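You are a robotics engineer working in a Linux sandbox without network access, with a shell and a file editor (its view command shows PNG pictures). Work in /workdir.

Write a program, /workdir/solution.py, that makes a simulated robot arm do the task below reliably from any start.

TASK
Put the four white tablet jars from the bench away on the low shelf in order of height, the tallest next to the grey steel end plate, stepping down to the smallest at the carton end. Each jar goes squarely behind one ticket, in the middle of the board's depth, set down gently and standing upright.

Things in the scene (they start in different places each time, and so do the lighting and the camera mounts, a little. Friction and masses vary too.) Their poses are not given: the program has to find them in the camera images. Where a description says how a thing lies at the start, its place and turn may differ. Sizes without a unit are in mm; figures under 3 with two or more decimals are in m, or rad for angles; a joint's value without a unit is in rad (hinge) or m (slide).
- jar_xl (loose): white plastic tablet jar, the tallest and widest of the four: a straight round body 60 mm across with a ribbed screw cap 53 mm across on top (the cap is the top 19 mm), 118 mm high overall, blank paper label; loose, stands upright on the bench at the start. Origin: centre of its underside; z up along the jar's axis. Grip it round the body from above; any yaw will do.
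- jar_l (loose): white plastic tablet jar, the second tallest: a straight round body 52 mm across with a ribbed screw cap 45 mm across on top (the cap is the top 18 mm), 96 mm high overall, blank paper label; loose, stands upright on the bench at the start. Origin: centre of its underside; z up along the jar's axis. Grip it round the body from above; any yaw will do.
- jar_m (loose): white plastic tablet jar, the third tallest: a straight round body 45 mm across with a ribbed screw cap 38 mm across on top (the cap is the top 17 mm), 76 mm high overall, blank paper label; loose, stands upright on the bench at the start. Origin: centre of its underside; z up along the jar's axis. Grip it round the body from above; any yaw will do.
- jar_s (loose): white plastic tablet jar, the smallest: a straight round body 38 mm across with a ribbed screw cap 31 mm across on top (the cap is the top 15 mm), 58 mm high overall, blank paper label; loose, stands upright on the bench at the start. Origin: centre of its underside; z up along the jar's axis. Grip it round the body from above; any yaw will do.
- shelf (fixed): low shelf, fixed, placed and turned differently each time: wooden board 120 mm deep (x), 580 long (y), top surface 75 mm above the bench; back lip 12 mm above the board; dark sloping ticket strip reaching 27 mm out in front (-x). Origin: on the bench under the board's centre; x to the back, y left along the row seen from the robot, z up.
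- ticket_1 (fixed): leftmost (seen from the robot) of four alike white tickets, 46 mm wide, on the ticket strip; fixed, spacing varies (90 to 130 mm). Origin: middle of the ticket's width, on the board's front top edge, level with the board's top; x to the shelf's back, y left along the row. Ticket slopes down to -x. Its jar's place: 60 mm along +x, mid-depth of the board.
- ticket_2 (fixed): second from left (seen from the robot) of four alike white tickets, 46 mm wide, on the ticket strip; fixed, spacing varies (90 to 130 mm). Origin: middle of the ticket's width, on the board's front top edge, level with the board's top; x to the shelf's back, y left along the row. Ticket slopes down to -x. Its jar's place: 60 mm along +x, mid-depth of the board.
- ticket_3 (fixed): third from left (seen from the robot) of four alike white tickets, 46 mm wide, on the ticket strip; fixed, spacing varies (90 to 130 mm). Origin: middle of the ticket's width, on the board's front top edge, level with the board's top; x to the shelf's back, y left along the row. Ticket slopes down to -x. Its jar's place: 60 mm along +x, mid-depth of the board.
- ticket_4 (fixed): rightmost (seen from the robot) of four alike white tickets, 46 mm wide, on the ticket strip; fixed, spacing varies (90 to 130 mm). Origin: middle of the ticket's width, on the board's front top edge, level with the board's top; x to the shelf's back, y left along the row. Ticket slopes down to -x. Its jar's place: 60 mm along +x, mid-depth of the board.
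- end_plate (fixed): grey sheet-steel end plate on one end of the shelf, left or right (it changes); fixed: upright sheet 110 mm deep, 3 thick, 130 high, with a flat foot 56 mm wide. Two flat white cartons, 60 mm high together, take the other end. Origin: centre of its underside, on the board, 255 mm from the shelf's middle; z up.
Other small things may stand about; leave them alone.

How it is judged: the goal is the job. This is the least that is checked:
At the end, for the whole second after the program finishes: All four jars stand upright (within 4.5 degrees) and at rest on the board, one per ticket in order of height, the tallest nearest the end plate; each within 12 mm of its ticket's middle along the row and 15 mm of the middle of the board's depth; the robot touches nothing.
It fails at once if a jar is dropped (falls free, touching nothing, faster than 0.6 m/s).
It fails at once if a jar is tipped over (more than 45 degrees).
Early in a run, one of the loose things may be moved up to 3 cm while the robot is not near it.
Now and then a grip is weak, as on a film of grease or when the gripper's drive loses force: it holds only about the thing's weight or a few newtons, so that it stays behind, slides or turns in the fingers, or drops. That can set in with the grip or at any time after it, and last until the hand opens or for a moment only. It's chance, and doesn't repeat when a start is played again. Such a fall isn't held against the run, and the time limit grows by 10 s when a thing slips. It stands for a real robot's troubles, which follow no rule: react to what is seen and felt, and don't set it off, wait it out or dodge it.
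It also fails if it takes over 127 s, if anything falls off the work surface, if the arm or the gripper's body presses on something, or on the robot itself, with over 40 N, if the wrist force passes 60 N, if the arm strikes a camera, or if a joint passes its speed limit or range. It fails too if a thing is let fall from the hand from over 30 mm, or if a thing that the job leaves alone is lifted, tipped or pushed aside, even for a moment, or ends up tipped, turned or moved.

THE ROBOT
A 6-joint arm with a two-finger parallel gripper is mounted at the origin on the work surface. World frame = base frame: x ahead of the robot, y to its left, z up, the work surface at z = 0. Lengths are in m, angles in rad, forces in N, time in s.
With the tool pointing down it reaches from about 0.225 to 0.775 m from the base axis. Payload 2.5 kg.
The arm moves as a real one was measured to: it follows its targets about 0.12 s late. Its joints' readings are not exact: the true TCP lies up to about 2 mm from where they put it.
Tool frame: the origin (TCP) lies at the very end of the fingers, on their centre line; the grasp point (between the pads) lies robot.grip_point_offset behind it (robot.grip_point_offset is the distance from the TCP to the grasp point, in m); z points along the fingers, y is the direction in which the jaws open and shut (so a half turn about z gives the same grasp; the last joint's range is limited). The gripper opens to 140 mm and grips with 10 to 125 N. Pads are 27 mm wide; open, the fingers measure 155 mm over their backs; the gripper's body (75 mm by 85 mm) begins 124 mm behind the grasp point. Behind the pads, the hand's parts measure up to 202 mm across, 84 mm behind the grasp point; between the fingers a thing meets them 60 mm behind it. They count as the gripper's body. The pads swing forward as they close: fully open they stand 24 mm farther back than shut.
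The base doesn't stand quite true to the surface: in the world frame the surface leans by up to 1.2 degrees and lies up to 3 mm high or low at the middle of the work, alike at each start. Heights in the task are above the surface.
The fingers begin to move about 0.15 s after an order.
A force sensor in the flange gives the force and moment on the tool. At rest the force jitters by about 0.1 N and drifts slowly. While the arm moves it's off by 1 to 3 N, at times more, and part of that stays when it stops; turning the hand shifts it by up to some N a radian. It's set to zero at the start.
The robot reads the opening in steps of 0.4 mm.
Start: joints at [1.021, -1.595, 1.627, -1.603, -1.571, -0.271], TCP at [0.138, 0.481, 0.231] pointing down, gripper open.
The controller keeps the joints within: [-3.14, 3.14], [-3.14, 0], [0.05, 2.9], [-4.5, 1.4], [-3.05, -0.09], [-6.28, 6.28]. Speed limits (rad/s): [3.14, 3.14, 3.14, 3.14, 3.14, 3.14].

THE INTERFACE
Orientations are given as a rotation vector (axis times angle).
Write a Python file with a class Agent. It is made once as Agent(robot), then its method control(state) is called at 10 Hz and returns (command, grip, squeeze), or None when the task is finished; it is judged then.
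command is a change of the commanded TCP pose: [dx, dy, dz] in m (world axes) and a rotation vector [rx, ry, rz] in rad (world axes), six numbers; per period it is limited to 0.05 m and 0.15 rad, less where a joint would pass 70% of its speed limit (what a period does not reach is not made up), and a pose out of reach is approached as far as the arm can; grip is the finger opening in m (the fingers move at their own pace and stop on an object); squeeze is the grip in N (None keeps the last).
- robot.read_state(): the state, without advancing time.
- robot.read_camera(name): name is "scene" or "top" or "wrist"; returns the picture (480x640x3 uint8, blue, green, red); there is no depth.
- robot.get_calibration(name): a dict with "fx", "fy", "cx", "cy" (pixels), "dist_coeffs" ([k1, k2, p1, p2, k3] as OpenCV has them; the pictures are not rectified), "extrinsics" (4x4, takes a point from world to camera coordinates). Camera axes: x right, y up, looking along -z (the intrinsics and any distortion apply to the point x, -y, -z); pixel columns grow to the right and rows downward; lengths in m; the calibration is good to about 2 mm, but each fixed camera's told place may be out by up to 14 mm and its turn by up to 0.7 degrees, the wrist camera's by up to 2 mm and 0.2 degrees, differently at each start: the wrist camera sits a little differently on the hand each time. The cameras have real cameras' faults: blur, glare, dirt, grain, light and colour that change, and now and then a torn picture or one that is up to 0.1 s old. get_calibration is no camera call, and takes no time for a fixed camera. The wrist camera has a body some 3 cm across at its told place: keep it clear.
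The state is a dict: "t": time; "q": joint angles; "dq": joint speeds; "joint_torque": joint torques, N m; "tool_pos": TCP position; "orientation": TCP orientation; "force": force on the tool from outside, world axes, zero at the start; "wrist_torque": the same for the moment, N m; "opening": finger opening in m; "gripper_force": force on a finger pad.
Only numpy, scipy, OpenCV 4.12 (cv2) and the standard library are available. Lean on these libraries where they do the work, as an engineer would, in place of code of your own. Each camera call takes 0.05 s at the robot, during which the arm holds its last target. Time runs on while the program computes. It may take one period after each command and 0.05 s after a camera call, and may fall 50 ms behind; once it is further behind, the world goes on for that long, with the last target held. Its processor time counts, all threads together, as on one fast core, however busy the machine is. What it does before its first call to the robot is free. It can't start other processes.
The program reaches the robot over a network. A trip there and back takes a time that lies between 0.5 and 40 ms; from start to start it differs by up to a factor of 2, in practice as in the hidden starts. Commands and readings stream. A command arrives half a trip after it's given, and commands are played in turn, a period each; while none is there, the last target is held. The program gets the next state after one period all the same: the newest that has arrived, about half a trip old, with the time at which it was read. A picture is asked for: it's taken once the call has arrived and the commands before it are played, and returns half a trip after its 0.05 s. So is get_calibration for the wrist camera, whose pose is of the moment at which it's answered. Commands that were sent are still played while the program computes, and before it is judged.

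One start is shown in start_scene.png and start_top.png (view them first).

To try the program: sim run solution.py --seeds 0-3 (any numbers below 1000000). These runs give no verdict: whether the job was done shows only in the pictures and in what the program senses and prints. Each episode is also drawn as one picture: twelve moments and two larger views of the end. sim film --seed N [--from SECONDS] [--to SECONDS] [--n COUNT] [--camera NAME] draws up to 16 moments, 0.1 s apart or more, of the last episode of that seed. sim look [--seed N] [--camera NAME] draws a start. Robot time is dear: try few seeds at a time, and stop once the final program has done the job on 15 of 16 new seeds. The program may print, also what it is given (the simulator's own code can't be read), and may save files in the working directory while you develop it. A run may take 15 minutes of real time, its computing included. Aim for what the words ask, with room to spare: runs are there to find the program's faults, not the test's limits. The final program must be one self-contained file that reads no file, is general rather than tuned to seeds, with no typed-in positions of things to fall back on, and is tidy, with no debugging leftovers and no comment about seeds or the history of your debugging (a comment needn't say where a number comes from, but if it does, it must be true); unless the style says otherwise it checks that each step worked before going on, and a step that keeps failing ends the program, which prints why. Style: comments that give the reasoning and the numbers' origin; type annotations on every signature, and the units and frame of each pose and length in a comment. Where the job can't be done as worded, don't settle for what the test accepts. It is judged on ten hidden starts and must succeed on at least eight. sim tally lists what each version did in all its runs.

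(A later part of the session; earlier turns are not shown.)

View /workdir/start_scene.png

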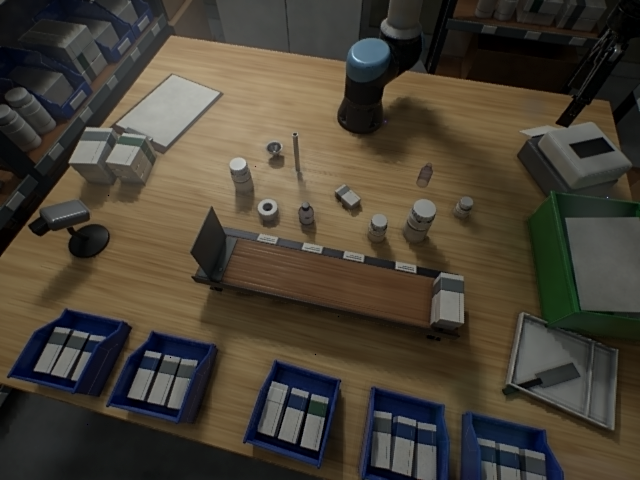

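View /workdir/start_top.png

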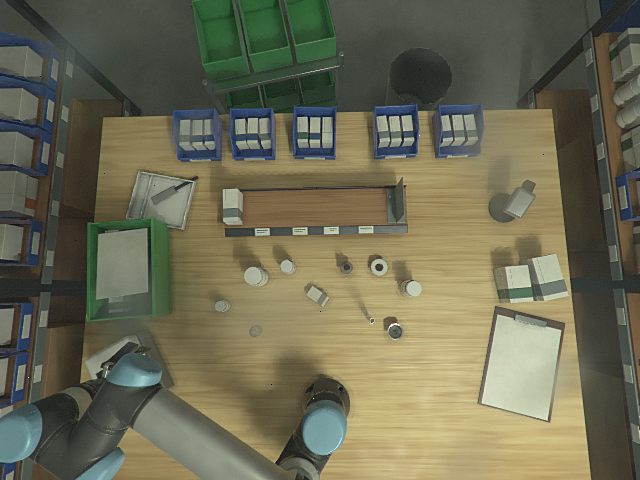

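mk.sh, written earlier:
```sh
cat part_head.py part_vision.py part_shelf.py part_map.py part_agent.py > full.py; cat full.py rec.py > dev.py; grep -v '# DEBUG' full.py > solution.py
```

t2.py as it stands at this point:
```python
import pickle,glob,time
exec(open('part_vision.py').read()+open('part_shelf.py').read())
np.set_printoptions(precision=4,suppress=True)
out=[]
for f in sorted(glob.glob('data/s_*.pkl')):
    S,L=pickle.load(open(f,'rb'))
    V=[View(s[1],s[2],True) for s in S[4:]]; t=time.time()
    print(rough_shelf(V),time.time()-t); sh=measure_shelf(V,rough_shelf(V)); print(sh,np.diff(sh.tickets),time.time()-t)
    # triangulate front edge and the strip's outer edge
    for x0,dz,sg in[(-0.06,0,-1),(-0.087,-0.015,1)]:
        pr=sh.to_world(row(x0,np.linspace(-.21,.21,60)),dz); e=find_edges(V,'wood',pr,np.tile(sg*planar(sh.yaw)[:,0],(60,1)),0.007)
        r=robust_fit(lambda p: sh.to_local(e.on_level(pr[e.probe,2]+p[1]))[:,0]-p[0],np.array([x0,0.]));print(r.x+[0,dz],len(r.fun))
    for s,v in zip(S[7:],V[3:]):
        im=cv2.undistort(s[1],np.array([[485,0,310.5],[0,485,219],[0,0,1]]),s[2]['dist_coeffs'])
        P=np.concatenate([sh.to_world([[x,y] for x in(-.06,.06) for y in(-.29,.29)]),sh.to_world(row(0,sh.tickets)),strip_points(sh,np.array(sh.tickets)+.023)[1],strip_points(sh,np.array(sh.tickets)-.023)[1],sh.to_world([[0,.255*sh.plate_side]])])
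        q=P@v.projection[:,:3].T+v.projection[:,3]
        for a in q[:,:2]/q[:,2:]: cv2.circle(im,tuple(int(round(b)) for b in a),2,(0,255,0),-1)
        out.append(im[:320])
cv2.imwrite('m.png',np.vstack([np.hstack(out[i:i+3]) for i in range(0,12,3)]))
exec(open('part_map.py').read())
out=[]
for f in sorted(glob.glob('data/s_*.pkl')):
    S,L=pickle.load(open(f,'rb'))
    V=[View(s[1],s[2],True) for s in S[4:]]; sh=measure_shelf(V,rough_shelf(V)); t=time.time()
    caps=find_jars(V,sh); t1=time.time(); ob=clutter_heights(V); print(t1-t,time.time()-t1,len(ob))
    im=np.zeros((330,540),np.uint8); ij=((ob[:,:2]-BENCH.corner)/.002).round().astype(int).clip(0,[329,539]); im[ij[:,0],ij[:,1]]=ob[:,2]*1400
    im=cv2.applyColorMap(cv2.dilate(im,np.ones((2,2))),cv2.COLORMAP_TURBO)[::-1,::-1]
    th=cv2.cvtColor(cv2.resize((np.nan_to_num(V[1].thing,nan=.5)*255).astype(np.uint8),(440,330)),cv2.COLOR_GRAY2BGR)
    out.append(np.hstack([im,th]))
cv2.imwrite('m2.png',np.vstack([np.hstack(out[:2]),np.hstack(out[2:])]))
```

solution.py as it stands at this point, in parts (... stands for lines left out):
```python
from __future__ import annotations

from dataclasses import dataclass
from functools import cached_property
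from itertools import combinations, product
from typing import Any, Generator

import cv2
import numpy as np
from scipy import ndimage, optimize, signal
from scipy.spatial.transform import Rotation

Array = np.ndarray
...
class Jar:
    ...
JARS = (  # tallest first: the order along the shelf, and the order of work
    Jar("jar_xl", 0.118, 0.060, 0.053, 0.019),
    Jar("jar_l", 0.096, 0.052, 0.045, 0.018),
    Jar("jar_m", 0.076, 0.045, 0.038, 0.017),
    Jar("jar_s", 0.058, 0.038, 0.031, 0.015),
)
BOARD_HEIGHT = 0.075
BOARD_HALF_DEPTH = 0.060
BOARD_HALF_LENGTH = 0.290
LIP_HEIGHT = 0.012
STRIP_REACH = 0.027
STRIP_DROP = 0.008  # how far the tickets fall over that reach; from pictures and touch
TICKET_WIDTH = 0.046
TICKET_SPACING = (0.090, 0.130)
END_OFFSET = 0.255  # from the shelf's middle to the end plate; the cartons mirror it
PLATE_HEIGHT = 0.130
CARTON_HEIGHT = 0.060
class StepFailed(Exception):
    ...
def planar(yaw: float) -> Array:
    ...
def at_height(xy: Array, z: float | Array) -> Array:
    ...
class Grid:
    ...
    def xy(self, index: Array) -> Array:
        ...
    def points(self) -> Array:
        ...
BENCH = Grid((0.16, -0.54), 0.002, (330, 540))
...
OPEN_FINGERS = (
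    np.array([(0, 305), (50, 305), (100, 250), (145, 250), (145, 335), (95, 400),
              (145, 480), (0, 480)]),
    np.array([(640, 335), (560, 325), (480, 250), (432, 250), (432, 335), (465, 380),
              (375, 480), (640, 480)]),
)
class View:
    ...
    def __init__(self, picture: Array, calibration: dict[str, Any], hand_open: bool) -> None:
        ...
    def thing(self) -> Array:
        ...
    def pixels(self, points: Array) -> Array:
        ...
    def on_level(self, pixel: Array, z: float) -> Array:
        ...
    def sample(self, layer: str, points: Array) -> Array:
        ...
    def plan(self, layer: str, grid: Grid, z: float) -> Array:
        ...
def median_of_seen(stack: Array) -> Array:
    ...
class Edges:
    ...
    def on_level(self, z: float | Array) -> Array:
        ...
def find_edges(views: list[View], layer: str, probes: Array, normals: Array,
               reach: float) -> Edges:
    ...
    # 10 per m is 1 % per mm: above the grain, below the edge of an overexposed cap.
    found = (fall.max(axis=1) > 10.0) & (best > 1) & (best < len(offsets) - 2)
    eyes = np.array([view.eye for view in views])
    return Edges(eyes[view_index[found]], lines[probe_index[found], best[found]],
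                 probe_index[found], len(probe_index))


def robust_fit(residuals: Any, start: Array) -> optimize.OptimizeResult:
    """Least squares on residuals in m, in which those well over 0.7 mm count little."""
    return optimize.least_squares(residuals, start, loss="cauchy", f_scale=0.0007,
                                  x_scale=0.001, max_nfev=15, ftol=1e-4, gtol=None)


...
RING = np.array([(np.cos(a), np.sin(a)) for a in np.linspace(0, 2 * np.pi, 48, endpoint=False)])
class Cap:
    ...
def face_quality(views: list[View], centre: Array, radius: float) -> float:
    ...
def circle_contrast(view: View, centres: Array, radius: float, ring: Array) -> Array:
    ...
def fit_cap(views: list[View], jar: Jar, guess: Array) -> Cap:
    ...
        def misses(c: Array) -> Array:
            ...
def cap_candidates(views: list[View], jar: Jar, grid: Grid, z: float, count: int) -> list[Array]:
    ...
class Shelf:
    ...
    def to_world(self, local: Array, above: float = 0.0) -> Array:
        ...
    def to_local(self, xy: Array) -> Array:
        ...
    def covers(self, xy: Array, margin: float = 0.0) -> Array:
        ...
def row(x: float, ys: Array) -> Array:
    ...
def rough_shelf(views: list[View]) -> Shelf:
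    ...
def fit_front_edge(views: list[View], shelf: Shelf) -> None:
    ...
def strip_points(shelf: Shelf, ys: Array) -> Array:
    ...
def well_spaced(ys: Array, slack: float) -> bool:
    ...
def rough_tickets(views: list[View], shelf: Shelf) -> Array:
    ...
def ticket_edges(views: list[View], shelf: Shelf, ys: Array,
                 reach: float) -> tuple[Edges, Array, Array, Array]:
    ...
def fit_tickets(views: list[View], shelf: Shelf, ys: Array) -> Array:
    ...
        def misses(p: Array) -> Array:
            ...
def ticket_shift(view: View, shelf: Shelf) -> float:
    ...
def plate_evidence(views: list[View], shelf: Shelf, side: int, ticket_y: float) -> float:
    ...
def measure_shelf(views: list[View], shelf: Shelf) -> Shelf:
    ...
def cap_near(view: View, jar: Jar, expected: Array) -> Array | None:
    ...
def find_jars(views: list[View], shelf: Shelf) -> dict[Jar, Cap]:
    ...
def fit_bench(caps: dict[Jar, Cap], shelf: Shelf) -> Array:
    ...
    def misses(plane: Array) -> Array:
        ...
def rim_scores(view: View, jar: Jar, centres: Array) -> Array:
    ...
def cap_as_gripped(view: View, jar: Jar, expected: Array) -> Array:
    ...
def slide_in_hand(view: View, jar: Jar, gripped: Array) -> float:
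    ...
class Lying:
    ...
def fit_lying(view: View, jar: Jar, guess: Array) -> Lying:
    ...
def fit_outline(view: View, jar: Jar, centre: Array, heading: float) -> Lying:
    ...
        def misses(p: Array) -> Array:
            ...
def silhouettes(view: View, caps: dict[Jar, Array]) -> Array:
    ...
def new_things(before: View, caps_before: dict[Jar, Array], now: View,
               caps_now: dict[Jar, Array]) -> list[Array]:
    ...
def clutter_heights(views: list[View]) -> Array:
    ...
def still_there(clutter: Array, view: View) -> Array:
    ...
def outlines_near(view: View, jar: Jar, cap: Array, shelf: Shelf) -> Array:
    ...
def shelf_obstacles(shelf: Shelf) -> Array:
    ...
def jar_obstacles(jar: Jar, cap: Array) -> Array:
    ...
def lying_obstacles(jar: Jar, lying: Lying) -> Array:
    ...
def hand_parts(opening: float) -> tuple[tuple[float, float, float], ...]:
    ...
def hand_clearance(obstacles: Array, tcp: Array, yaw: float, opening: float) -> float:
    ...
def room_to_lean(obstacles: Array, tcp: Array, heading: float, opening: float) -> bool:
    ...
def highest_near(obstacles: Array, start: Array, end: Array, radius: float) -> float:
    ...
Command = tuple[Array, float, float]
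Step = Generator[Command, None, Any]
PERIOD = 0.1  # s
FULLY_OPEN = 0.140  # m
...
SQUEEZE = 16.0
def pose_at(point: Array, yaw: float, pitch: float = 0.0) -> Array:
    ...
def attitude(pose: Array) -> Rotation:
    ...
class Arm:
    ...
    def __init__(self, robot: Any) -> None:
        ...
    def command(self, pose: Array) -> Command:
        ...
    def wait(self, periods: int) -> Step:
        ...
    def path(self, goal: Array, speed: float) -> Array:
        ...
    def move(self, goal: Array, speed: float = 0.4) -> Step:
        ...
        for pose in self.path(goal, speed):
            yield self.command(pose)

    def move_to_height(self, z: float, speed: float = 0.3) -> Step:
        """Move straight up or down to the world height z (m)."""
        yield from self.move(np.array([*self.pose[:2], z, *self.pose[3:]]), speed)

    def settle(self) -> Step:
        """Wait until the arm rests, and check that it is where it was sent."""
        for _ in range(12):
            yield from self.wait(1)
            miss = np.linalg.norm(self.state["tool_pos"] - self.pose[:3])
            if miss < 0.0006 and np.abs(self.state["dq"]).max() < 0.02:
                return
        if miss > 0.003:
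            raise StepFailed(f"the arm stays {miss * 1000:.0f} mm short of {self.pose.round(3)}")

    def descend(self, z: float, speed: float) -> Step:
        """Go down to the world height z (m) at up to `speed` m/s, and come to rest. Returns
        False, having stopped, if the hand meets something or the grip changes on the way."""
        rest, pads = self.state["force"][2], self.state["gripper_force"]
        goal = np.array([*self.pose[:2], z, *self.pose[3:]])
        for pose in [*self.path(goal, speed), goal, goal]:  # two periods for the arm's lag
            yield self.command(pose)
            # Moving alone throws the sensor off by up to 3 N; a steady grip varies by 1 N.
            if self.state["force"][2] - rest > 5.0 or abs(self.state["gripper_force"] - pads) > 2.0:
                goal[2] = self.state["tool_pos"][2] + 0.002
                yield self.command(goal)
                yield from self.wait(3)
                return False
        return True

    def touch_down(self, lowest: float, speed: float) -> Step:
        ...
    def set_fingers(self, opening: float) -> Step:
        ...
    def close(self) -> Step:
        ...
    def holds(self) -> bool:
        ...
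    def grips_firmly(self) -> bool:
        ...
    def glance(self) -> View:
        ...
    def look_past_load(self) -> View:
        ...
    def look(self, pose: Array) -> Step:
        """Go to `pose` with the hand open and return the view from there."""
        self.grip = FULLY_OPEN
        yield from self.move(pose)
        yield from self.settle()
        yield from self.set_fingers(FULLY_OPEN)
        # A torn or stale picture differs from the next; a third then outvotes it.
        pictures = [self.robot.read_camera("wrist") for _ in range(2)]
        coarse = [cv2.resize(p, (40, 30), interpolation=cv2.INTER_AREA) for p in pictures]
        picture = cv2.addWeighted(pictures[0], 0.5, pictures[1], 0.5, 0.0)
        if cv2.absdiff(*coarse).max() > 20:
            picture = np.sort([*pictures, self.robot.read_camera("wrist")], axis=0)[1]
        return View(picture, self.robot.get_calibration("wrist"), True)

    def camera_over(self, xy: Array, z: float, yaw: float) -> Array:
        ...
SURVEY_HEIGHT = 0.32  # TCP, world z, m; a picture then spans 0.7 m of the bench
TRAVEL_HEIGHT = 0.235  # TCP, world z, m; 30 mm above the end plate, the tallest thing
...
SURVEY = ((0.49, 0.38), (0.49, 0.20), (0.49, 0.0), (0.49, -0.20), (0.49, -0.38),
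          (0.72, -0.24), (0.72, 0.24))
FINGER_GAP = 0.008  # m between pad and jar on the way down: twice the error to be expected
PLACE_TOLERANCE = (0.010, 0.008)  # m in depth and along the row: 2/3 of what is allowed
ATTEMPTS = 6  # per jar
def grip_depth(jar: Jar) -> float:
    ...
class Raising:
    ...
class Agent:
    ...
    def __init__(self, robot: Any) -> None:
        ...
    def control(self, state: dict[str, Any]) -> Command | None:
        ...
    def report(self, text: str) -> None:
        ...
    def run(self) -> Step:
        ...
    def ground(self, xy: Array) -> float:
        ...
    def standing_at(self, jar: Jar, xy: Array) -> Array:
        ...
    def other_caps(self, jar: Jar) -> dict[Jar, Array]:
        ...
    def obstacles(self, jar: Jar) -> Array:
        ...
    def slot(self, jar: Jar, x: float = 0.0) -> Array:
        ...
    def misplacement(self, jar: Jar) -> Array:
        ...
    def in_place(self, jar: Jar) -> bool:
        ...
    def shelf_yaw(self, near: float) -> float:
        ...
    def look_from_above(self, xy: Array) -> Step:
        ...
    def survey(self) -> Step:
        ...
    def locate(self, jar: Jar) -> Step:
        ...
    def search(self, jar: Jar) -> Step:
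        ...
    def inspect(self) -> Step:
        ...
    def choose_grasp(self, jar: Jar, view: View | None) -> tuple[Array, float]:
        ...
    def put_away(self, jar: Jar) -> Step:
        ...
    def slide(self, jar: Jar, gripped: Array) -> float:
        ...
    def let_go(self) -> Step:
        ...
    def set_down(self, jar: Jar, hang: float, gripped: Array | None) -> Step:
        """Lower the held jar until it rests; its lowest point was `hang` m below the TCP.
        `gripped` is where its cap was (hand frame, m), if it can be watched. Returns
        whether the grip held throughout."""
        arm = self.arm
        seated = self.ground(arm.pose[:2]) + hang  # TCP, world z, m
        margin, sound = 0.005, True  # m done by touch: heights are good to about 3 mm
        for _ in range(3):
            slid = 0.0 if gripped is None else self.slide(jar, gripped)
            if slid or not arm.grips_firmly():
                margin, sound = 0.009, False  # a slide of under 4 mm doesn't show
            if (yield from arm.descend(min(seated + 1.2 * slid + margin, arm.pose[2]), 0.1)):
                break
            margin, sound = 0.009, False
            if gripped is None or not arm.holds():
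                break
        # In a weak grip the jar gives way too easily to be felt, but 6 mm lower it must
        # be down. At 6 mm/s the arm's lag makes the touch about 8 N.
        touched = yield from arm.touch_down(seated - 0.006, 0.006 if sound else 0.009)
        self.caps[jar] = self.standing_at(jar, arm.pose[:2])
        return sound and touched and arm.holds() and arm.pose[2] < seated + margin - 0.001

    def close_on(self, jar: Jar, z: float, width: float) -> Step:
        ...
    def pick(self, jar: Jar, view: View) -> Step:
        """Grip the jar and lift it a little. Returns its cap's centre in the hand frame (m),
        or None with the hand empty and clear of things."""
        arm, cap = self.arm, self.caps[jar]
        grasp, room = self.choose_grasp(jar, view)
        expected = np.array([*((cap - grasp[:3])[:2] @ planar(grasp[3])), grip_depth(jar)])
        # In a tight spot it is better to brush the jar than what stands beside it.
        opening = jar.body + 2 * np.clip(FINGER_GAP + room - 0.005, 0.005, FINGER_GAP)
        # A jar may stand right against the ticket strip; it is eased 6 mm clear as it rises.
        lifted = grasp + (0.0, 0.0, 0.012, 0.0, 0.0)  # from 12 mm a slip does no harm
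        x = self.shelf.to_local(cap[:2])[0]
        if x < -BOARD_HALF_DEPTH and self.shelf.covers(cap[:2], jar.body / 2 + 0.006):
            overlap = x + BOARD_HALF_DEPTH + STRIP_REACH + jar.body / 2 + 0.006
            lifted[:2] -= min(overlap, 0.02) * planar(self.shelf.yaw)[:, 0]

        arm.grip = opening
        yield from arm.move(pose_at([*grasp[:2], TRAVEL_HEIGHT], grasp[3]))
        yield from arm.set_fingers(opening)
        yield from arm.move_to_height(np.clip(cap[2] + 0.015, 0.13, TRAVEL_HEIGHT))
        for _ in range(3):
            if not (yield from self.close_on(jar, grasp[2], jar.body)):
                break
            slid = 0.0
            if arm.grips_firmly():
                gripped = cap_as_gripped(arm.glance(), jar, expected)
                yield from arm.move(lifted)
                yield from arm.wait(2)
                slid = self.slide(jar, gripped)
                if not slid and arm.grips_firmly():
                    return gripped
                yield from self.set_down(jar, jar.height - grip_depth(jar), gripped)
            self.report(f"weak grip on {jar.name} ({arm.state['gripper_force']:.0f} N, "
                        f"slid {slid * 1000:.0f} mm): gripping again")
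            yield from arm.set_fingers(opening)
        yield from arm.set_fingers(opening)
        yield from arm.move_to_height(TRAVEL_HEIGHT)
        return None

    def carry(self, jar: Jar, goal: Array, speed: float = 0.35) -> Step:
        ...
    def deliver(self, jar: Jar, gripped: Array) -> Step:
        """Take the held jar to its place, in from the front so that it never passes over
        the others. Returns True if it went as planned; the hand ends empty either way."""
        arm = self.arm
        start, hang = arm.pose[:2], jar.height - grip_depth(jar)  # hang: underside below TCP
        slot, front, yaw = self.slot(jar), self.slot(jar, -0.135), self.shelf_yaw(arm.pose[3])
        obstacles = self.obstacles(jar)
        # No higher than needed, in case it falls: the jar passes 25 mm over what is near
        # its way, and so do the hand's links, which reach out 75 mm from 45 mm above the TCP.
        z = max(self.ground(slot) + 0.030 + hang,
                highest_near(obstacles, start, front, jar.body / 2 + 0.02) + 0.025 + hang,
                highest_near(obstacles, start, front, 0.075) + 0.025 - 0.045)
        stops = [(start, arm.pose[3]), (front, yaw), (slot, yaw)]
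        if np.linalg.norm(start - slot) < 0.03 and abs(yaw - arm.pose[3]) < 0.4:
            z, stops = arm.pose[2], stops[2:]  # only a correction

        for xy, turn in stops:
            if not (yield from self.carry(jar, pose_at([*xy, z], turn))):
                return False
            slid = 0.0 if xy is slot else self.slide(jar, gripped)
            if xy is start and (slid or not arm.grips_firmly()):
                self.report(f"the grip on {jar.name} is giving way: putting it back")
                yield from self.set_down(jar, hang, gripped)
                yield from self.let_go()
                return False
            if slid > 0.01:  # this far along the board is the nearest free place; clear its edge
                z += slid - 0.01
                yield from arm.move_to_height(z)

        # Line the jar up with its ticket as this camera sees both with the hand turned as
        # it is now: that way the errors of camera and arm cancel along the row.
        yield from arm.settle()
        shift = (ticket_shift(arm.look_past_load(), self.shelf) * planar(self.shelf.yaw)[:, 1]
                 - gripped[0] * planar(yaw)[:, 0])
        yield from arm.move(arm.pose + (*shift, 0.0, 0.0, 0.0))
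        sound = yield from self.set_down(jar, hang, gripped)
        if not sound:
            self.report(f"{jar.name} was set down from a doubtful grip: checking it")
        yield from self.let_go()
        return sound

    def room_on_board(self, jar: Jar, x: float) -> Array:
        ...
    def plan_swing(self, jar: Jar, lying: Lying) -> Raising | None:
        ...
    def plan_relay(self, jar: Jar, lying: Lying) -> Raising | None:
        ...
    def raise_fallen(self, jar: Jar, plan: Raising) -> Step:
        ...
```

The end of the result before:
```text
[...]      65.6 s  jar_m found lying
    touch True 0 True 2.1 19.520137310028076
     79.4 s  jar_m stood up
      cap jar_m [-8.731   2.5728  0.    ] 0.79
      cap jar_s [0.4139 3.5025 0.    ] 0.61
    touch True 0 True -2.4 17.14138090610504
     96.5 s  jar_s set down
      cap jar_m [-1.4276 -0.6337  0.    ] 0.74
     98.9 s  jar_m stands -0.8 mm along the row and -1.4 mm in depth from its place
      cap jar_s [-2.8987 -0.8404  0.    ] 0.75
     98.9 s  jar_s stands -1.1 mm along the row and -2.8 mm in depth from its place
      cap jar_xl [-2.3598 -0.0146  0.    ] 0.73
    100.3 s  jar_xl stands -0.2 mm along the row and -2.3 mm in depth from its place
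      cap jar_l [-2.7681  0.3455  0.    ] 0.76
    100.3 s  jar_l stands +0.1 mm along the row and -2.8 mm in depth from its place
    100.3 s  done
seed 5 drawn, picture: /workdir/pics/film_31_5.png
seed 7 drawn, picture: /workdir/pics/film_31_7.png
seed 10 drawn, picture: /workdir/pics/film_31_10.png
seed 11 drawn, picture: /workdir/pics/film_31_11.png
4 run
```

```bash
cd /workdir; python3 - <<'E'
s=open('part_agent.py').read()
a=s.index("    def settle("); b=s.index("    def descend(")
s=s[:a]+'''    def settle(self, must_arrive: bool = True) -> Step:
        """Wait until the arm rests, and check that it is where it was sent. The controller
        doesn't make up for a command that it cut short, so that is tried once here."""
        goal = self.pose
        for _ in range(2):
            for _ in range(8):
                yield from self.wait(1)
                miss = np.linalg.norm(self.state["tool_pos"] - goal[:3])
                if miss < 0.0006 and np.abs(self.state["dq"]).max() < 0.02:
                    break
            turn = attitude(goal) * Rotation.from_rotvec(self.state["orientation"]).inv()
            if miss < 0.002 and turn.magnitude() < 0.01:
                return
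            if np.linalg.norm(self.state["force"]) > 20.0:
                raise StepFailed("the arm is pressing on something")
            gap = np.concatenate([goal[:3] - self.state["tool_pos"], turn.as_rotvec()])
            for _ in range(10):
                yield gap / 10, self.grip, SQUEEZE
        yield from self.wait(4)
        if must_arrive and np.linalg.norm(self.state["tool_pos"] - goal[:3]) > 0.003:
            raise StepFailed(f"the arm can't reach {goal.round(3)}")
        self.pose = np.array([*self.state["tool_pos"], *goal[3:]])

'''.replace("so that is tried once here","so that is done here")+s[b:]
s=s.replace('''        yield from self.move(pose)
        yield from self.settle()
''','''        yield from self.move(pose)
        yield from self.settle(must_arrive=False)  # the picture's true pose is read anyway
''')
s=s.replace('''            if gripped is None or not arm.holds():
                break
''','''            if gripped is None:
                break
        self.caps[jar] = self.standing_at(jar, arm.pose[:2])
        if not arm.holds():
            return False
''').replace('''  # DEBUG
        self.caps[jar] = self.standing_at(jar, arm.pose[:2])
''','''  # DEBUG
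''').replace('''            if gripped is None:
                break
''','''            if gripped is None or not arm.holds():
                break
''')
s=s.replace('''        touched = yield from arm.touch_down''','''        touched = yield from arm.touch_down''')
a=s.index("        stops = [(start, arm.pose[3])"); b=s.index("        # Line the jar up")
s=s[:a]+'''        if np.linalg.norm(start - slot) < 0.03 and abs(yaw - arm.pose[3]) < 0.4:
            z = arm.pose[2]  # only a correction
        else:
            for pose in arm.path(pose_at([*start, z], arm.pose[3]), 0.3):
                if arm.grips_firmly():
                    yield arm.command(pose)
                else:
                    break
            if arm.holds() and (not arm.grips_firmly() or self.slide(jar, gripped)):
                self.report(f"the grip on {jar.name} is giving way: putting it back")
                yield from arm.wait(2)
                yield from self.set_down(jar, hang, gripped)
                yield from self.let_go()
                return False
            # From here on the board is the nearest place known to be free, so even a weak
            # grip goes on; but a jar that has slid must still clear the board's edge.
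            if not (yield from self.carry(jar, pose_at([*front, z], yaw))):
                return False
            slid = self.slide(jar, gripped)
            if slid > 0.01:
                z += slid - 0.01
                yield from arm.move_to_height(z)
        if not (yield from self.carry(jar, pose_at([*slot, z], yaw))):
            return False

'''+s[b:]
s=s.replace('''                if arm.grips_firmly():
                    yield arm.command(pose)
                else:
                    break
''','''                if not arm.grips_firmly():
                    break
                yield arm.command(pose)
''')
open('part_agent.py','w').write(s)
s=open('part_vision.py').read()
s=s.replace("residuals: Any,","residuals: Callable[[Array], Array],").replace("import Any, Generator","import Any, Callable, Generator")
open('part_vision.py','w').write(s)
E
cat > part_head.py <<'E'
"""Put four tablet jars on a shelf in order of height, the tallest next to the end plate.

Only the wrist camera is used: it sees about 1 mm per pixel and is calibrated to 2 mm,
where the fixed cameras see 3 mm per pixel and may be 14 mm out.

1. Survey. Overlapping views from above give the shelf, its tickets, which end has the
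   plate, the jars, the bench's plane and a height map of the other things about.
2. Each jar, tallest first, is measured again from straight above, gripped at the yaw
   that leaves most room, lined up with its ticket and set down by touch.
3. The grip is watched by pad force, opening and camera. After a slip the jar is put back
   and gripped again; a lost jar is searched for, and stood up if it has fallen over.
4. At the end each jar is measured against its place, and moved again if need be.

Lengths are in m, angles in rad, forces in N. "World" is the robot's base frame.
"""
E
sh mk.sh; cat solution.py
```

```text
"""Put four tablet jars on a shelf in order of height, the tallest next to the end plate.

Only the wrist camera is used: it sees about 1 mm per pixel and is calibrated to 2 mm,
where the fixed cameras see 3 mm per pixel and may be 14 mm out.

1. Survey. Overlapping views from above give the shelf, its tickets, which end has the
   plate, the jars, the bench's plane and a height map of the other things about.
2. Each jar, tallest first, is measured again from straight above, gripped at the yaw
   that leaves most room, lined up with its ticket and set down by touch.
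3. The grip is watched by pad force, opening and camera. After a slip the jar is put back
   and gripped again; a lost jar is searched for, and stood up if it has fallen over.
4. At the end each jar is measured against its place, and moved again if need be.

Lengths are in m, angles in rad, forces in N. "World" is the robot's base frame.
"""
from __future__ import annotations

from dataclasses import dataclass
from functools import cached_property
from itertools import combinations, product
from typing import Any, Callable, Generator

import cv2
import numpy as np
from scipy import ndimage, optimize, signal
from scipy.spatial.transform import Rotation

Array = np.ndarray

cv2.setNumThreads(1)  # processor time counts over all threads, so more of them gain nothing


# --------------------------------------------------------------------------------------
# What the task says about the things (lengths in m)
# --------------------------------------------------------------------------------------
@dataclass(frozen=True)
class Jar:
    """One jar's sizes, in m."""

    name: str
    height: float
    body: float  # diameter
    cap: float  # diameter
    cap_height: float


JARS = (  # tallest first: the order along the shelf, and the order of work
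    Jar("jar_xl", 0.118, 0.060, 0.053, 0.019),
    Jar("jar_l", 0.096, 0.052, 0.045, 0.018),
    Jar("jar_m", 0.076, 0.045, 0.038, 0.017),
    Jar("jar_s", 0.058, 0.038, 0.031, 0.015),
)
BOARD_HEIGHT = 0.075
BOARD_HALF_DEPTH = 0.060
BOARD_HALF_LENGTH = 0.290
LIP_HEIGHT = 0.012
STRIP_REACH = 0.027
STRIP_DROP = 0.008  # how far the tickets fall over that reach; from pictures and touch
TICKET_WIDTH = 0.046
TICKET_SPACING = (0.090, 0.130)
END_OFFSET = 0.255  # from the shelf's middle to the end plate; the cartons mirror it
PLATE_HEIGHT = 0.130
CARTON_HEIGHT = 0.060


class StepFailed(Exception):
    """A step did not work and trying again did not help; the text says why."""


def planar(yaw: float) -> Array:
    """2x2 matrix of a turn by `yaw` (rad) about the vertical."""
    return np.array([[np.cos(yaw), -np.sin(yaw)], [np.sin(yaw), np.cos(yaw)]])


def at_height(xy: Array, z: float | Array) -> Array:
    """Points (..., 2) made into points (..., 3) at height z; m, any frame."""
    return np.concatenate([xy, np.broadcast_to(z, xy.shape[:-1])[..., None]], axis=-1)


# --------------------------------------------------------------------------------------
# Pictures
# --------------------------------------------------------------------------------------
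@dataclass(frozen=True)
class Grid:
    """A horizontal raster: rows run along world x, columns along world y."""

    corner: tuple[float, float]  # world x, y of cell (0, 0), m
    cell: float  # m
    shape: tuple[int, int]

    def xy(self, index: Array) -> Array:
        """World x, y (m) of cells given as (..., 2) rows and columns."""
        return np.asarray(self.corner) + self.cell * np.asarray(index)

    def points(self) -> Array:
        """World x, y (m) of every cell."""
        return self.xy(np.moveaxis(np.indices(self.shape), 0, -1))


# The part of the bench that the arm reaches with the tool down, ahead of the base.
BENCH = Grid((0.16, -0.54), 0.002, (330, 540))

# Where the open fingers stand in the wrist picture (pixels), read off a picture and
# widened by some 15 px because the camera sits a little differently each time.
OPEN_FINGERS = (
    np.array([(0, 305), (50, 305), (100, 250), (145, 250), (145, 335), (95, 400),
              (145, 480), (0, 480)]),
    np.array([(640, 335), (560, 325), (480, 250), (432, 250), (432, 335), (465, 380),
              (375, 480), (640, 480)]),
)


class View:
    """A rectified wrist picture and the pose it was taken from.

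    Its layers are logarithms, so that a step in them doesn't depend on how strong the
    light is. `light` is the blue channel, in which white things stand out most from wood.
    `paper` is the green one, in which tickets stand out more from the strip's bluish
    sheen. `wood` is green over blue: high on bench and board, in shadow too, and near
    zero on all that is white, grey or black.
    """

    def __init__(self, picture: Array, calibration: dict[str, Any], hand_open: bool) -> None:
        lens = np.array([[calibration["fx"], 0.0, calibration["cx"]],
                         [0.0, calibration["fy"], calibration["cy"]], [0.0, 0.0, 1.0]])
        extrinsics = np.asarray(calibration["extrinsics"])
        self.projection = lens @ np.diag([1.0, -1.0, -1.0]) @ extrinsics[:3]
        self.eye = np.linalg.inv(extrinsics)[:3, 3]  # world, m

        layers = picture.astype(np.float32)
        layers[..., 2] = 1.0  # red isn't needed; its place carries "this pixel is usable"
        if hand_open:
            usable = np.ones(picture.shape[:2], np.float32)
            layers[..., 2] = cv2.fillPoly(usable, OPEN_FINGERS, 0.0)
        layers = cv2.undistort(layers, lens, np.asarray(calibration["dist_coeffs"]))
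        blue, green, usable = cv2.split(cv2.GaussianBlur(layers, (0, 0), 0.8))
        hidden = usable < 0.999
        # The 8 grey levels added keep the grain of dark parts from counting as contrast.
        self.light = np.where(hidden, np.nan, np.log(blue + 8.0))
        self.wood = np.log(green + 8.0) - self.light
        self.paper = self.light + self.wood
        # Most of any picture is wood. The floor is for pictures so bright that it turns white.
        self.usual_wood = max(float(np.nanmedian(self.wood[::8, ::8])), 0.1)

    @cached_property
    def thing(self) -> Array:
        """One more layer: 1 where something other than wood is seen, 0 on wood.

        Coloured light and glare shift the wood's colour, so each pixel is compared with
        the wood round it, which is found by closing all gaps narrower than 110 px.
        """
        around = cv2.morphologyEx(cv2.blur(np.nan_to_num(self.wood), (13, 13)), cv2.MORPH_CLOSE,
                                  np.ones((111, 111)))
        other = (self.wood < 0.68 * around).astype(np.uint8)
        other = cv2.morphologyEx(other, cv2.MORPH_OPEN, np.ones((4, 4)))  # grain, hot pixels
        other = cv2.dilate(other, np.ones((3, 3)))  # for the errors between views
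        return np.where(np.isnan(self.wood), self.wood, other)

    def pixels(self, points: Array) -> Array:
        """Columns and rows (..., 2) at which world points (..., 3) in m appear."""
        image = points @ self.projection[:, :3].T + self.projection[:, 3]
        return image[..., :2] / image[..., 2:]

    def on_level(self, pixel: Array, z: float) -> Array:
        """World x, y (m) of what is seen at a column and row, if it is at world height z."""
        ray = np.linalg.solve(self.projection[:, :3], [*pixel, 1.0])
        return self.eye[:2] + ray[:2] * (z - self.eye[2]) / ray[2]

    def sample(self, layer: str, points: Array) -> Array:
        """The layer's values at world points (..., 3) in m; NaN where they aren't seen."""
        where = np.moveaxis(self.pixels(points), -1, 0)[::-1]
        return ndimage.map_coordinates(getattr(self, layer), where, order=1, cval=np.nan)

    def plan(self, layer: str, grid: Grid, z: float) -> Array:
        """The layer as it would lie on the level plane at world height z (m)."""
        cell_to_world = np.array([[0.0, grid.cell, grid.corner[0]],
                                  [grid.cell, 0.0, grid.corner[1]], [0.0, 0.0, z], [0.0, 0.0, 1.0]])
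        return cv2.warpPerspective(getattr(self, layer), self.projection @ cell_to_world,
                                   grid.shape[::-1], borderValue=np.nan,
                                   flags=cv2.INTER_LINEAR | cv2.WARP_INVERSE_MAP)


def median_of_seen(stack: Array) -> Array:
    """Median over the first axis without the NaNs; NaN where there is nothing else.

    numpy's nanmedian does the same, but many times slower on stacks of pictures.
    """
    ordered = np.sort(stack, axis=0)  # NaNs go last
    count = np.isfinite(ordered).sum(axis=0, keepdims=True)
    middle = np.concatenate([np.maximum(count - 1, 0) // 2, count // 2])
    return np.take_along_axis(ordered, middle, axis=0).mean(axis=0)


@dataclass
class Edges:
    """Lines of sight to places where a layer steps down."""

    eyes: Array  # (n, 3) camera positions, world, m
    points: Array  # (n, 3) a point on each line, world, m
    probe: Array  # (n,) which of the probes each one came from
    tried: int  # probes that were in sight, whether they found a step or not

    def on_level(self, z: float | Array) -> Array:
        """World x, y (m) at which the lines cross the world height z (m)."""
        rays = self.points - self.eyes
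        return self.eyes[:, :2] + rays[:, :2] * ((z - self.eyes[:, 2]) / rays[:, 2])[:, None]


def find_edges(views: list[View], layer: str, probes: Array, normals: Array,
               reach: float) -> Edges:
    """Look from each probe (n, 3; world, m) along its level normal (n, 2), `reach` m
    either way, for the steepest step down in the layer."""
    step = 0.0004  # m; under half a pixel at the distances used
    offsets = np.arange(-reach, reach + step / 2, step)
    lines = probes[:, None] + offsets[:, None] * at_height(normals, 0.0)[:, None]
    profiles = np.array([view.sample(layer, lines) for view in views])
    view_index, probe_index = np.nonzero(np.isfinite(profiles).all(axis=2))
    fall = -ndimage.gaussian_filter1d(profiles[view_index, probe_index], 1.5, order=1,
                                      mode="nearest") / step
    best = fall.argmax(axis=1)
    # 10 per m is 1 % per mm: above the grain, below the edge of an overexposed cap.
    found = (fall.max(axis=1) > 10.0) & (best > 1) & (best < len(offsets) - 2)
    eyes = np.array([view.eye for view in views])
    return Edges(eyes[view_index[found]], lines[probe_index[found], best[found]],
                 probe_index[found], len(probe_index))


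def robust_fit(residuals: Callable[[Array], Array], start: Array) -> optimize.OptimizeResult:
    """Least squares on residuals in m, in which those well over 0.7 mm count little."""
    return optimize.least_squares(residuals, start, loss="cauchy", f_scale=0.0007,
                                  x_scale=0.001, max_nfev=15, ftol=1e-4, gtol=None)


# --------------------------------------------------------------------------------------
# Finding the jars: the top of each cap is a white disc of known size at a known height
# --------------------------------------------------------------------------------------
RING = np.array([(np.cos(a), np.sin(a)) for a in np.linspace(0, 2 * np.pi, 48, endpoint=False)])


@dataclass
class Cap:
    """A fitted cap."""

    centre: Array  # middle of the top face, world, m
    quality: float = 0.0  # 0 to 1: the share of the rim found, times the face's quality
    baseline: float = 0.0  # m between the views that saw it; the longer, the surer its height


def face_quality(views: list[View], centre: Array, radius: float) -> float:
    """0 to 1: how much the disc at `centre` (world, m) with `radius` (m) looks like a cap's
    top, as against wood grain, a roll of tape with its hole, or shiny metal."""
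    rings = centre + at_height(np.array([f * radius * RING for f in (0.2, 0.5, 0.75)]), 0.0)
    faults = []
    for view in views:
        light, wood = view.sample("light", rings), view.sample("wood", rings)
        if len(views) > 1:
            uneven = light.std()
        else:  # the hand's shadow may lie across it, but that darkens the outer ring too
            uneven = np.percentile(light[2], 15) - light[0].mean()
        faults.append((uneven, wood.mean(axis=1).max() / view.usual_wood))
    uneven, woody = np.nan_to_num(median_of_seen(np.array(faults)), nan=1.0)
    # Caps measure up to about 0.02 and 0.15, the other things from 0.15 or 0.7 upwards.
    return float(np.interp(uneven, (0.05, 0.16), (1, 0)) * np.interp(woody, (0.4, 0.8), (1, 0)))


def circle_contrast(view: View, centres: Array, radius: float, ring: Array) -> Array:
    """-1 to 1 for each of `centres` (n, 3) and each direction of `ring` (k, 2): how clearly
    an edge runs along the level circle of `radius` there; m, in the view's frame. A cap in
    shadow may be darker than what is behind it, so steps of either sign count."""
    outwards = at_height(ring, 0.0)
    points = centres[:, None] + radius * outwards
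    across, along = (np.hypot(*(view.sample(layer, points + 0.0006 * direction)
                                - view.sample(layer, points - 0.0006 * direction)
                                for layer in ("light", "wood")))
                     for direction in (outwards, np.cross(outwards, (0.0, 0.0, 1.0))))
    return np.nan_to_num((across - along) / (across + along + 0.04))


def fit_cap(views: list[View], jar: Jar, guess: Array) -> Cap:
    """Fit the rim of the jar's cap, starting from `guess` (world, m). Several views give
    its height too. One view is taken to be from above: the height is kept, and the
    body's outline, which then runs close beside the rim, may stand in for it."""
    radius, single = jar.cap / 2, len(views) == 1
    shoulder = jar.cap_height + 0.005  # m below the top: where the body has its full width
    centre = np.array(guess, float)
    for reach in (0.006, 0.004, 0.0035):
        edges = find_edges(views, "light", centre + at_height(radius * RING, 0.0), RING, reach)
        if len(edges.probe) < len(RING) // 3:
            return Cap(centre)

        def misses(c: Array) -> Array:
            z = guess[2] if single else c[2]
            rim = np.linalg.norm(edges.on_level(z) - c[:2], axis=1) - radius
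            if not single:
                return rim
            body = np.linalg.norm(edges.on_level(z - shoulder) - c[:2], axis=1) - jar.body / 2
            return np.where(np.abs(rim) < np.abs(body), rim, body)

        fit = robust_fit(misses, centre[:2 if single else 3])
        centre[:len(fit.x)] = fit.x
    face = face_quality(views, centre, radius)
    if single:  # with two circles to choose from stray edges fit too; their direction tells
        on_rim = circle_contrast(views[0], centre[None], radius, RING)
        on_body = circle_contrast(views[0], centre[None] - (0, 0, shoulder), jar.body / 2, RING)
        return Cap(centre, face * float(np.maximum(on_rim, on_body).mean()))
    fitting = np.abs(fit.fun) < 0.0012
    if not fitting.any():
        return Cap(centre)
    spread = np.ptp(np.percentile(edges.eyes[fitting], (15, 85), axis=0), axis=0)
< truncated lines 310-1233 >
...ne:
                    plan = self.plan_swing(jar, lying) or self.plan_relay(jar, lying)
                    if plan is None:
                        self.report(f"{jar.name} lies too close to other things to be gripped")
                        self.fallen[jar] = lying
                        return False
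                    yield from self.raise_fallen(jar, plan)
                    if jar not in self.caps:
                        continue
            view = yield from self.locate(jar)
            if view is None:
                self.report(f"{jar.name} is not where it was")
                continue
            if self.in_place(jar):
                return True
            gripped = yield from self.pick(jar, view)
            if gripped is not None and (yield from self.deliver(jar, gripped)):
                self.report(f"{jar.name} set down")
                return True
        raise StepFailed(f"{jar.name} is not in its place after {ATTEMPTS} attempts")

    def slide(self, jar: Jar, gripped: Array) -> float:
        """How far (m) the held jar hangs below where it was gripped. A second picture has
        to confirm any change, as one may be torn."""
        slid = slide_in_hand(self.arm.glance(), jar, gripped)
        slid = slid and slide_in_hand(self.arm.glance(), jar, gripped)
        if self.arm.state["opening"] < jar.body - 0.005:  # the pads have come off the body
            slid = max(slid, grip_depth(jar) - jar.cap_height)
        return slid

    def let_go(self) -> Step:
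        """Open a little and leave straight up."""
        yield from self.arm.set_fingers(self.arm.width + 2 * FINGER_GAP)
        yield from self.arm.move_to_height(max(TRAVEL_HEIGHT, self.arm.pose[2]))

    def set_down(self, jar: Jar, hang: float, gripped: Array | None) -> Step:
        """Lower the held jar until it rests; its lowest point was `hang` m below the TCP.
        `gripped` is where its cap was (hand frame, m), if it can be watched. Returns
        whether the grip held throughout."""
        arm = self.arm
        seated = self.ground(arm.pose[:2]) + hang  # TCP, world z, m
        margin, sound = 0.005, True  # m done by touch: heights are good to about 3 mm
        for _ in range(3):
            slid = 0.0 if gripped is None else self.slide(jar, gripped)
            if slid or not arm.grips_firmly():
                margin, sound = 0.009, False  # a slide of under 4 mm doesn't show
            if (yield from arm.descend(min(seated + 1.2 * slid + margin, arm.pose[2]), 0.1)):
                break
            margin, sound = 0.009, False
            if gripped is None or not arm.holds():
                break
        self.caps[jar] = self.standing_at(jar, arm.pose[:2])
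        if not arm.holds():
            return False
        # In a weak grip the jar gives way too easily to be felt, but 6 mm lower it must
        # be down. At 6 mm/s the arm's lag makes the touch about 8 N.
        touched = yield from arm.touch_down(seated - 0.006, 0.006 if sound else 0.009)
        return sound and touched and arm.holds() and arm.pose[2] < seated + margin - 0.001

    def close_on(self, jar: Jar, z: float, width: float) -> Step:
        """Come down to the world height z (m) and grip the jar where it is `width` m wide;
        returns whether it is held."""
        arm = self.arm
        arm.width = width
        yield from arm.wait(2)  # the force reading is steadier once the arm has slowed down
        if not (yield from arm.descend(z, 0.12)):
            self.report(f"something is in the way of the fingers at {jar.name}")
            return False
        yield from arm.close()
        if not arm.holds():
            self.report(f"the fingers closed to {arm.state['opening']:.3f} m, not on {jar.name}")
        return arm.holds()

    def pick(self, jar: Jar, view: View) -> Step:
        """Grip the jar and lift it a little. Returns its cap's centre in the hand frame (m),
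        or None with the hand empty and clear of things."""
        arm, cap = self.arm, self.caps[jar]
        grasp, room = self.choose_grasp(jar, view)
        expected = np.array([*((cap - grasp[:3])[:2] @ planar(grasp[3])), grip_depth(jar)])
        # In a tight spot it is better to brush the jar than what stands beside it.
        opening = jar.body + 2 * np.clip(FINGER_GAP + room - 0.005, 0.005, FINGER_GAP)
        # A jar may stand right against the ticket strip; it is eased 6 mm clear as it rises.
        lifted = grasp + (0.0, 0.0, 0.012, 0.0, 0.0)  # from 12 mm a slip does no harm
        x = self.shelf.to_local(cap[:2])[0]
        if x < -BOARD_HALF_DEPTH and self.shelf.covers(cap[:2], jar.body / 2 + 0.006):
            overlap = x + BOARD_HALF_DEPTH + STRIP_REACH + jar.body / 2 + 0.006
            lifted[:2] -= min(overlap, 0.02) * planar(self.shelf.yaw)[:, 0]

        arm.grip = opening
        yield from arm.move(pose_at([*grasp[:2], TRAVEL_HEIGHT], grasp[3]))
        yield from arm.set_fingers(opening)
        yield from arm.move_to_height(np.clip(cap[2] + 0.015, 0.13, TRAVEL_HEIGHT))
        for _ in range(3):
            if not (yield from self.close_on(jar, grasp[2], jar.body)):
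                break
            slid = 0.0
            if arm.grips_firmly():
                gripped = cap_as_gripped(arm.glance(), jar, expected)
                yield from arm.move(lifted)
                yield from arm.wait(2)
                slid = self.slide(jar, gripped)
                if not slid and arm.grips_firmly():
                    return gripped
                yield from self.set_down(jar, jar.height - grip_depth(jar), gripped)
            self.report(f"weak grip on {jar.name} ({arm.state['gripper_force']:.0f} N, "
                        f"slid {slid * 1000:.0f} mm): gripping again")
            yield from arm.set_fingers(opening)
        yield from arm.set_fingers(opening)
        yield from arm.move_to_height(TRAVEL_HEIGHT)
        return None

    def carry(self, jar: Jar, goal: Array, speed: float = 0.35) -> Step:
        """Move the held jar to the pose `goal` at up to `speed` m/s. If it is lost on the
        way, stop, go up out of its way and return False."""
        arm = self.arm
        for pose in arm.path(goal, speed):
            if not arm.holds():
                break
            yield arm.command(pose)
        if arm.holds():
            return True
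        self.report(f"{jar.name} slipped out of the fingers")
        self.caps.pop(jar, None)
        yield from arm.move_to_height(max(SURVEY_HEIGHT, arm.pose[2]))
        return False

    def deliver(self, jar: Jar, gripped: Array) -> Step:
        """Take the held jar to its place, in from the front so that it never passes over
        the others. Returns True if it went as planned; the hand ends empty either way."""
        arm = self.arm
        start, hang = arm.pose[:2], jar.height - grip_depth(jar)  # hang: underside below TCP
        slot, front, yaw = self.slot(jar), self.slot(jar, -0.135), self.shelf_yaw(arm.pose[3])
        obstacles = self.obstacles(jar)
        # No higher than needed, in case it falls: the jar passes 25 mm over what is near
        # its way, and so do the hand's links, which reach out 75 mm from 45 mm above the TCP.
        z = max(self.ground(slot) + 0.030 + hang,
                highest_near(obstacles, start, front, jar.body / 2 + 0.02) + 0.025 + hang,
                highest_near(obstacles, start, front, 0.075) + 0.025 - 0.045)
        if np.linalg.norm(start - slot) < 0.03 and abs(yaw - arm.pose[3]) < 0.4:
            z = arm.pose[2]  # only a correction
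        else:
            for pose in arm.path(pose_at([*start, z], arm.pose[3]), 0.3):
                if not arm.grips_firmly():
                    break
                yield arm.command(pose)
            if arm.holds() and (not arm.grips_firmly() or self.slide(jar, gripped)):
                self.report(f"the grip on {jar.name} is giving way: putting it back")
                yield from arm.wait(2)
                yield from self.set_down(jar, hang, gripped)
                yield from self.let_go()
                return False
            # From here on the board is the nearest place known to be free, so even a weak
            # grip goes on; but a jar that has slid must still clear the board's edge.
            if not (yield from self.carry(jar, pose_at([*front, z], yaw))):
                return False
            slid = self.slide(jar, gripped)
            if slid > 0.01:
                z += slid - 0.01
                yield from arm.move_to_height(z)
        if not (yield from self.carry(jar, pose_at([*slot, z], yaw))):
            return False

        # Line the jar up with its ticket as this camera sees both with the hand turned as
        # it is now: that way the errors of camera and arm cancel along the row.
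        yield from arm.settle()
        shift = (ticket_shift(arm.look_past_load(), self.shelf) * planar(self.shelf.yaw)[:, 1]
                 - gripped[0] * planar(yaw)[:, 0])
        yield from arm.move(arm.pose + (*shift, 0.0, 0.0, 0.0))
        sound = yield from self.set_down(jar, hang, gripped)
        if not sound:
            self.report(f"{jar.name} was set down from a doubtful grip: checking it")
        yield from self.let_go()
        return sound

    def room_on_board(self, jar: Jar, x: float) -> Array:
        """World x, y (m) at shelf depth x (m), as near to the jar's place as leaves room
        for a hand that leans to the front; the end plate may be too near for that."""
        obstacles, along = self.obstacles(jar), planar(self.shelf.yaw)[:, 1]
        for shift in sorted(np.arange(-0.15, 0.151, 0.005), key=abs):
            xy = self.slot(jar) + shift * along
            tcp = np.array([*xy, self.ground(xy) + 0.016])
            if self.shelf.covers(xy, -0.05) and room_to_lean(
                    obstacles, tcp, self.shelf.yaw + np.pi, jar.body + 2 * FINGER_GAP + 0.006):
                return xy + x * planar(self.shelf.yaw)[:, 0]
        raise StepFailed(f"there is no room on the board to stand {jar.name} up")

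    def plan_swing(self, jar: Jar, lying: Lying) -> Raising | None:
        """Plan to stand a fallen jar on the board, if there is room: gripped with the hand
        leaning 45 degrees towards its cap, it comes upright as the hand swings over to 45
        degrees the other way."""
        axis, obstacles = at_height(planar(lying.heading)[:, 0], 0.0), self.obstacles(jar)
        yaw = lying.heading % (2 * np.pi) - np.pi  # the camera on the hand's upper side
        # The pads go up to 15 mm past the axis, but stay 5 mm off the ground; `past` is
        # the level and also the upright part of that.
        past = min(0.0106, jar.body / 2 - 0.015)
        for along in jar.height * np.array([0.03, 0.12, 0.2]):  # from the middle, still on the body
            tcp = lying.centre + (along - past) * axis - (0.0, 0.0, past)
            wrist = np.linalg.norm((tcp + 0.24 * axis)[:2])  # it is 0.34 m behind the TCP
            if 0.24 < wrist < 0.78 and room_to_lean(obstacles, tcp, lying.heading,
                                                    jar.body + 2 * FINGER_GAP):
                hang = jar.height / 2 + along - past
                over = pose_at([*self.room_on_board(jar, past), TRAVEL_HEIGHT + hang],
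                               self.shelf.yaw + np.copysign(np.pi, yaw), np.pi / 4)
                return Raising(pose_at(tcp, yaw, -np.pi / 4), jar.body, over, hang)
        return None

    def plan_relay(self, jar: Jar, lying: Lying) -> Raising | None:
        """Plan to grip a fallen jar from straight above, across or end to end, and to lay it
        on the board with its cap to the front, where there is room to swing it up."""
        ground, obstacles = lying.centre[2] - jar.body / 2, self.obstacles(jar)
        obstacles = obstacles[np.linalg.norm(obstacles[:, :2] - lying.centre[:2], axis=1) < 0.15]
        yaw = lying.heading % (2 * np.pi) - np.pi
        # Width (m), the hand's turn (rad), and its place along and across the jar (m).
        grips = [(jar.body, 0.0, (share * jar.height, 0.0)) for share in (0, -0.1, 0.1, -0.2, 0.2)]
        grips += [(jar.height, -np.copysign(np.pi / 2, yaw), (0.0, y)) for y in (0, -0.007, 0.007)]
        spot = self.room_on_board(jar, -0.02)  # leaves room for a finger before the lip
        best_merit, best = -0.004, None  # up to 4 mm of the fingers' gap may be given up
        # A hand slightly askew turns the jar into line as it closes.
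        for (width, turn, offset), skew in product(grips, (0.0, -0.14, 0.14)):
            xy = lying.centre[:2] + planar(lying.heading) @ offset
            tips = jar.body / 2 - 0.009  # m above the ground: well below the jar's axis
            room = hand_clearance(obstacles, np.array([*xy, ground + tips]), yaw + turn + skew,
                                  width + 2 * FINGER_GAP)
            merit = min(room, 0.006) - 0.01 * abs(skew) - 0.05 * np.linalg.norm(offset)
            if merit > best_merit:
                # The pads stand 24 mm back when fully open, growing about as the square.
                hang = tips - 0.02 * (width / FULLY_OPEN) ** 2
                over = pose_at([*(spot - offset[0] * planar(self.shelf.yaw)[:, 0]), TRAVEL_HEIGHT],
                               self.shelf.yaw + turn)
                grasp = pose_at([*xy, ground + hang], yaw + turn + skew)
                best_merit, best = merit, Raising(grasp, width, over, hang)
        return best

    def raise_fallen(self, jar: Jar, plan: Raising) -> Step:
        """Carry out a plan for a fallen jar; the hand ends empty however it goes."""
        arm, grasp = self.arm, plan.grasp
        arm.grip = plan.width + 2 * FINGER_GAP
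        yield from arm.move(np.array([*grasp[:2], TRAVEL_HEIGHT, *grasp[3:]]), 0.25)
        yield from arm.move_to_height(grasp[2] + 0.08)
        yield from arm.settle()
        held = (yield from self.close_on(jar, grasp[2], plan.width)) and arm.grips_firmly()
        if held:
            yield from arm.move_to_height(grasp[2] + 0.008)  # a slip from here does no harm
            yield from arm.wait(2)
        if not (held and arm.grips_firmly()):
            self.report(f"no firm grip on the fallen {jar.name}")
            yield from arm.touch_down(grasp[2] if held else arm.pose[2], 0.009)
            yield from self.let_go()
            return
        for goal in (np.array([*grasp[:2], plan.over[2], *grasp[3:]]), plan.over):
            if not (yield from self.carry(jar, goal, 0.25)):
                return
        yield from arm.move_to_height(self.ground(plan.over[:2]) + plan.hang + 0.05)
        yield from arm.wait(2)
        yield from self.set_down(jar, plan.hang, None)
        yield from self.let_go()
        if plan.over[4]:
            self.report(f"{jar.name} stood up")
        else:
            self.report(f"{jar.name} laid on the board")
            del self.caps[jar]
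```

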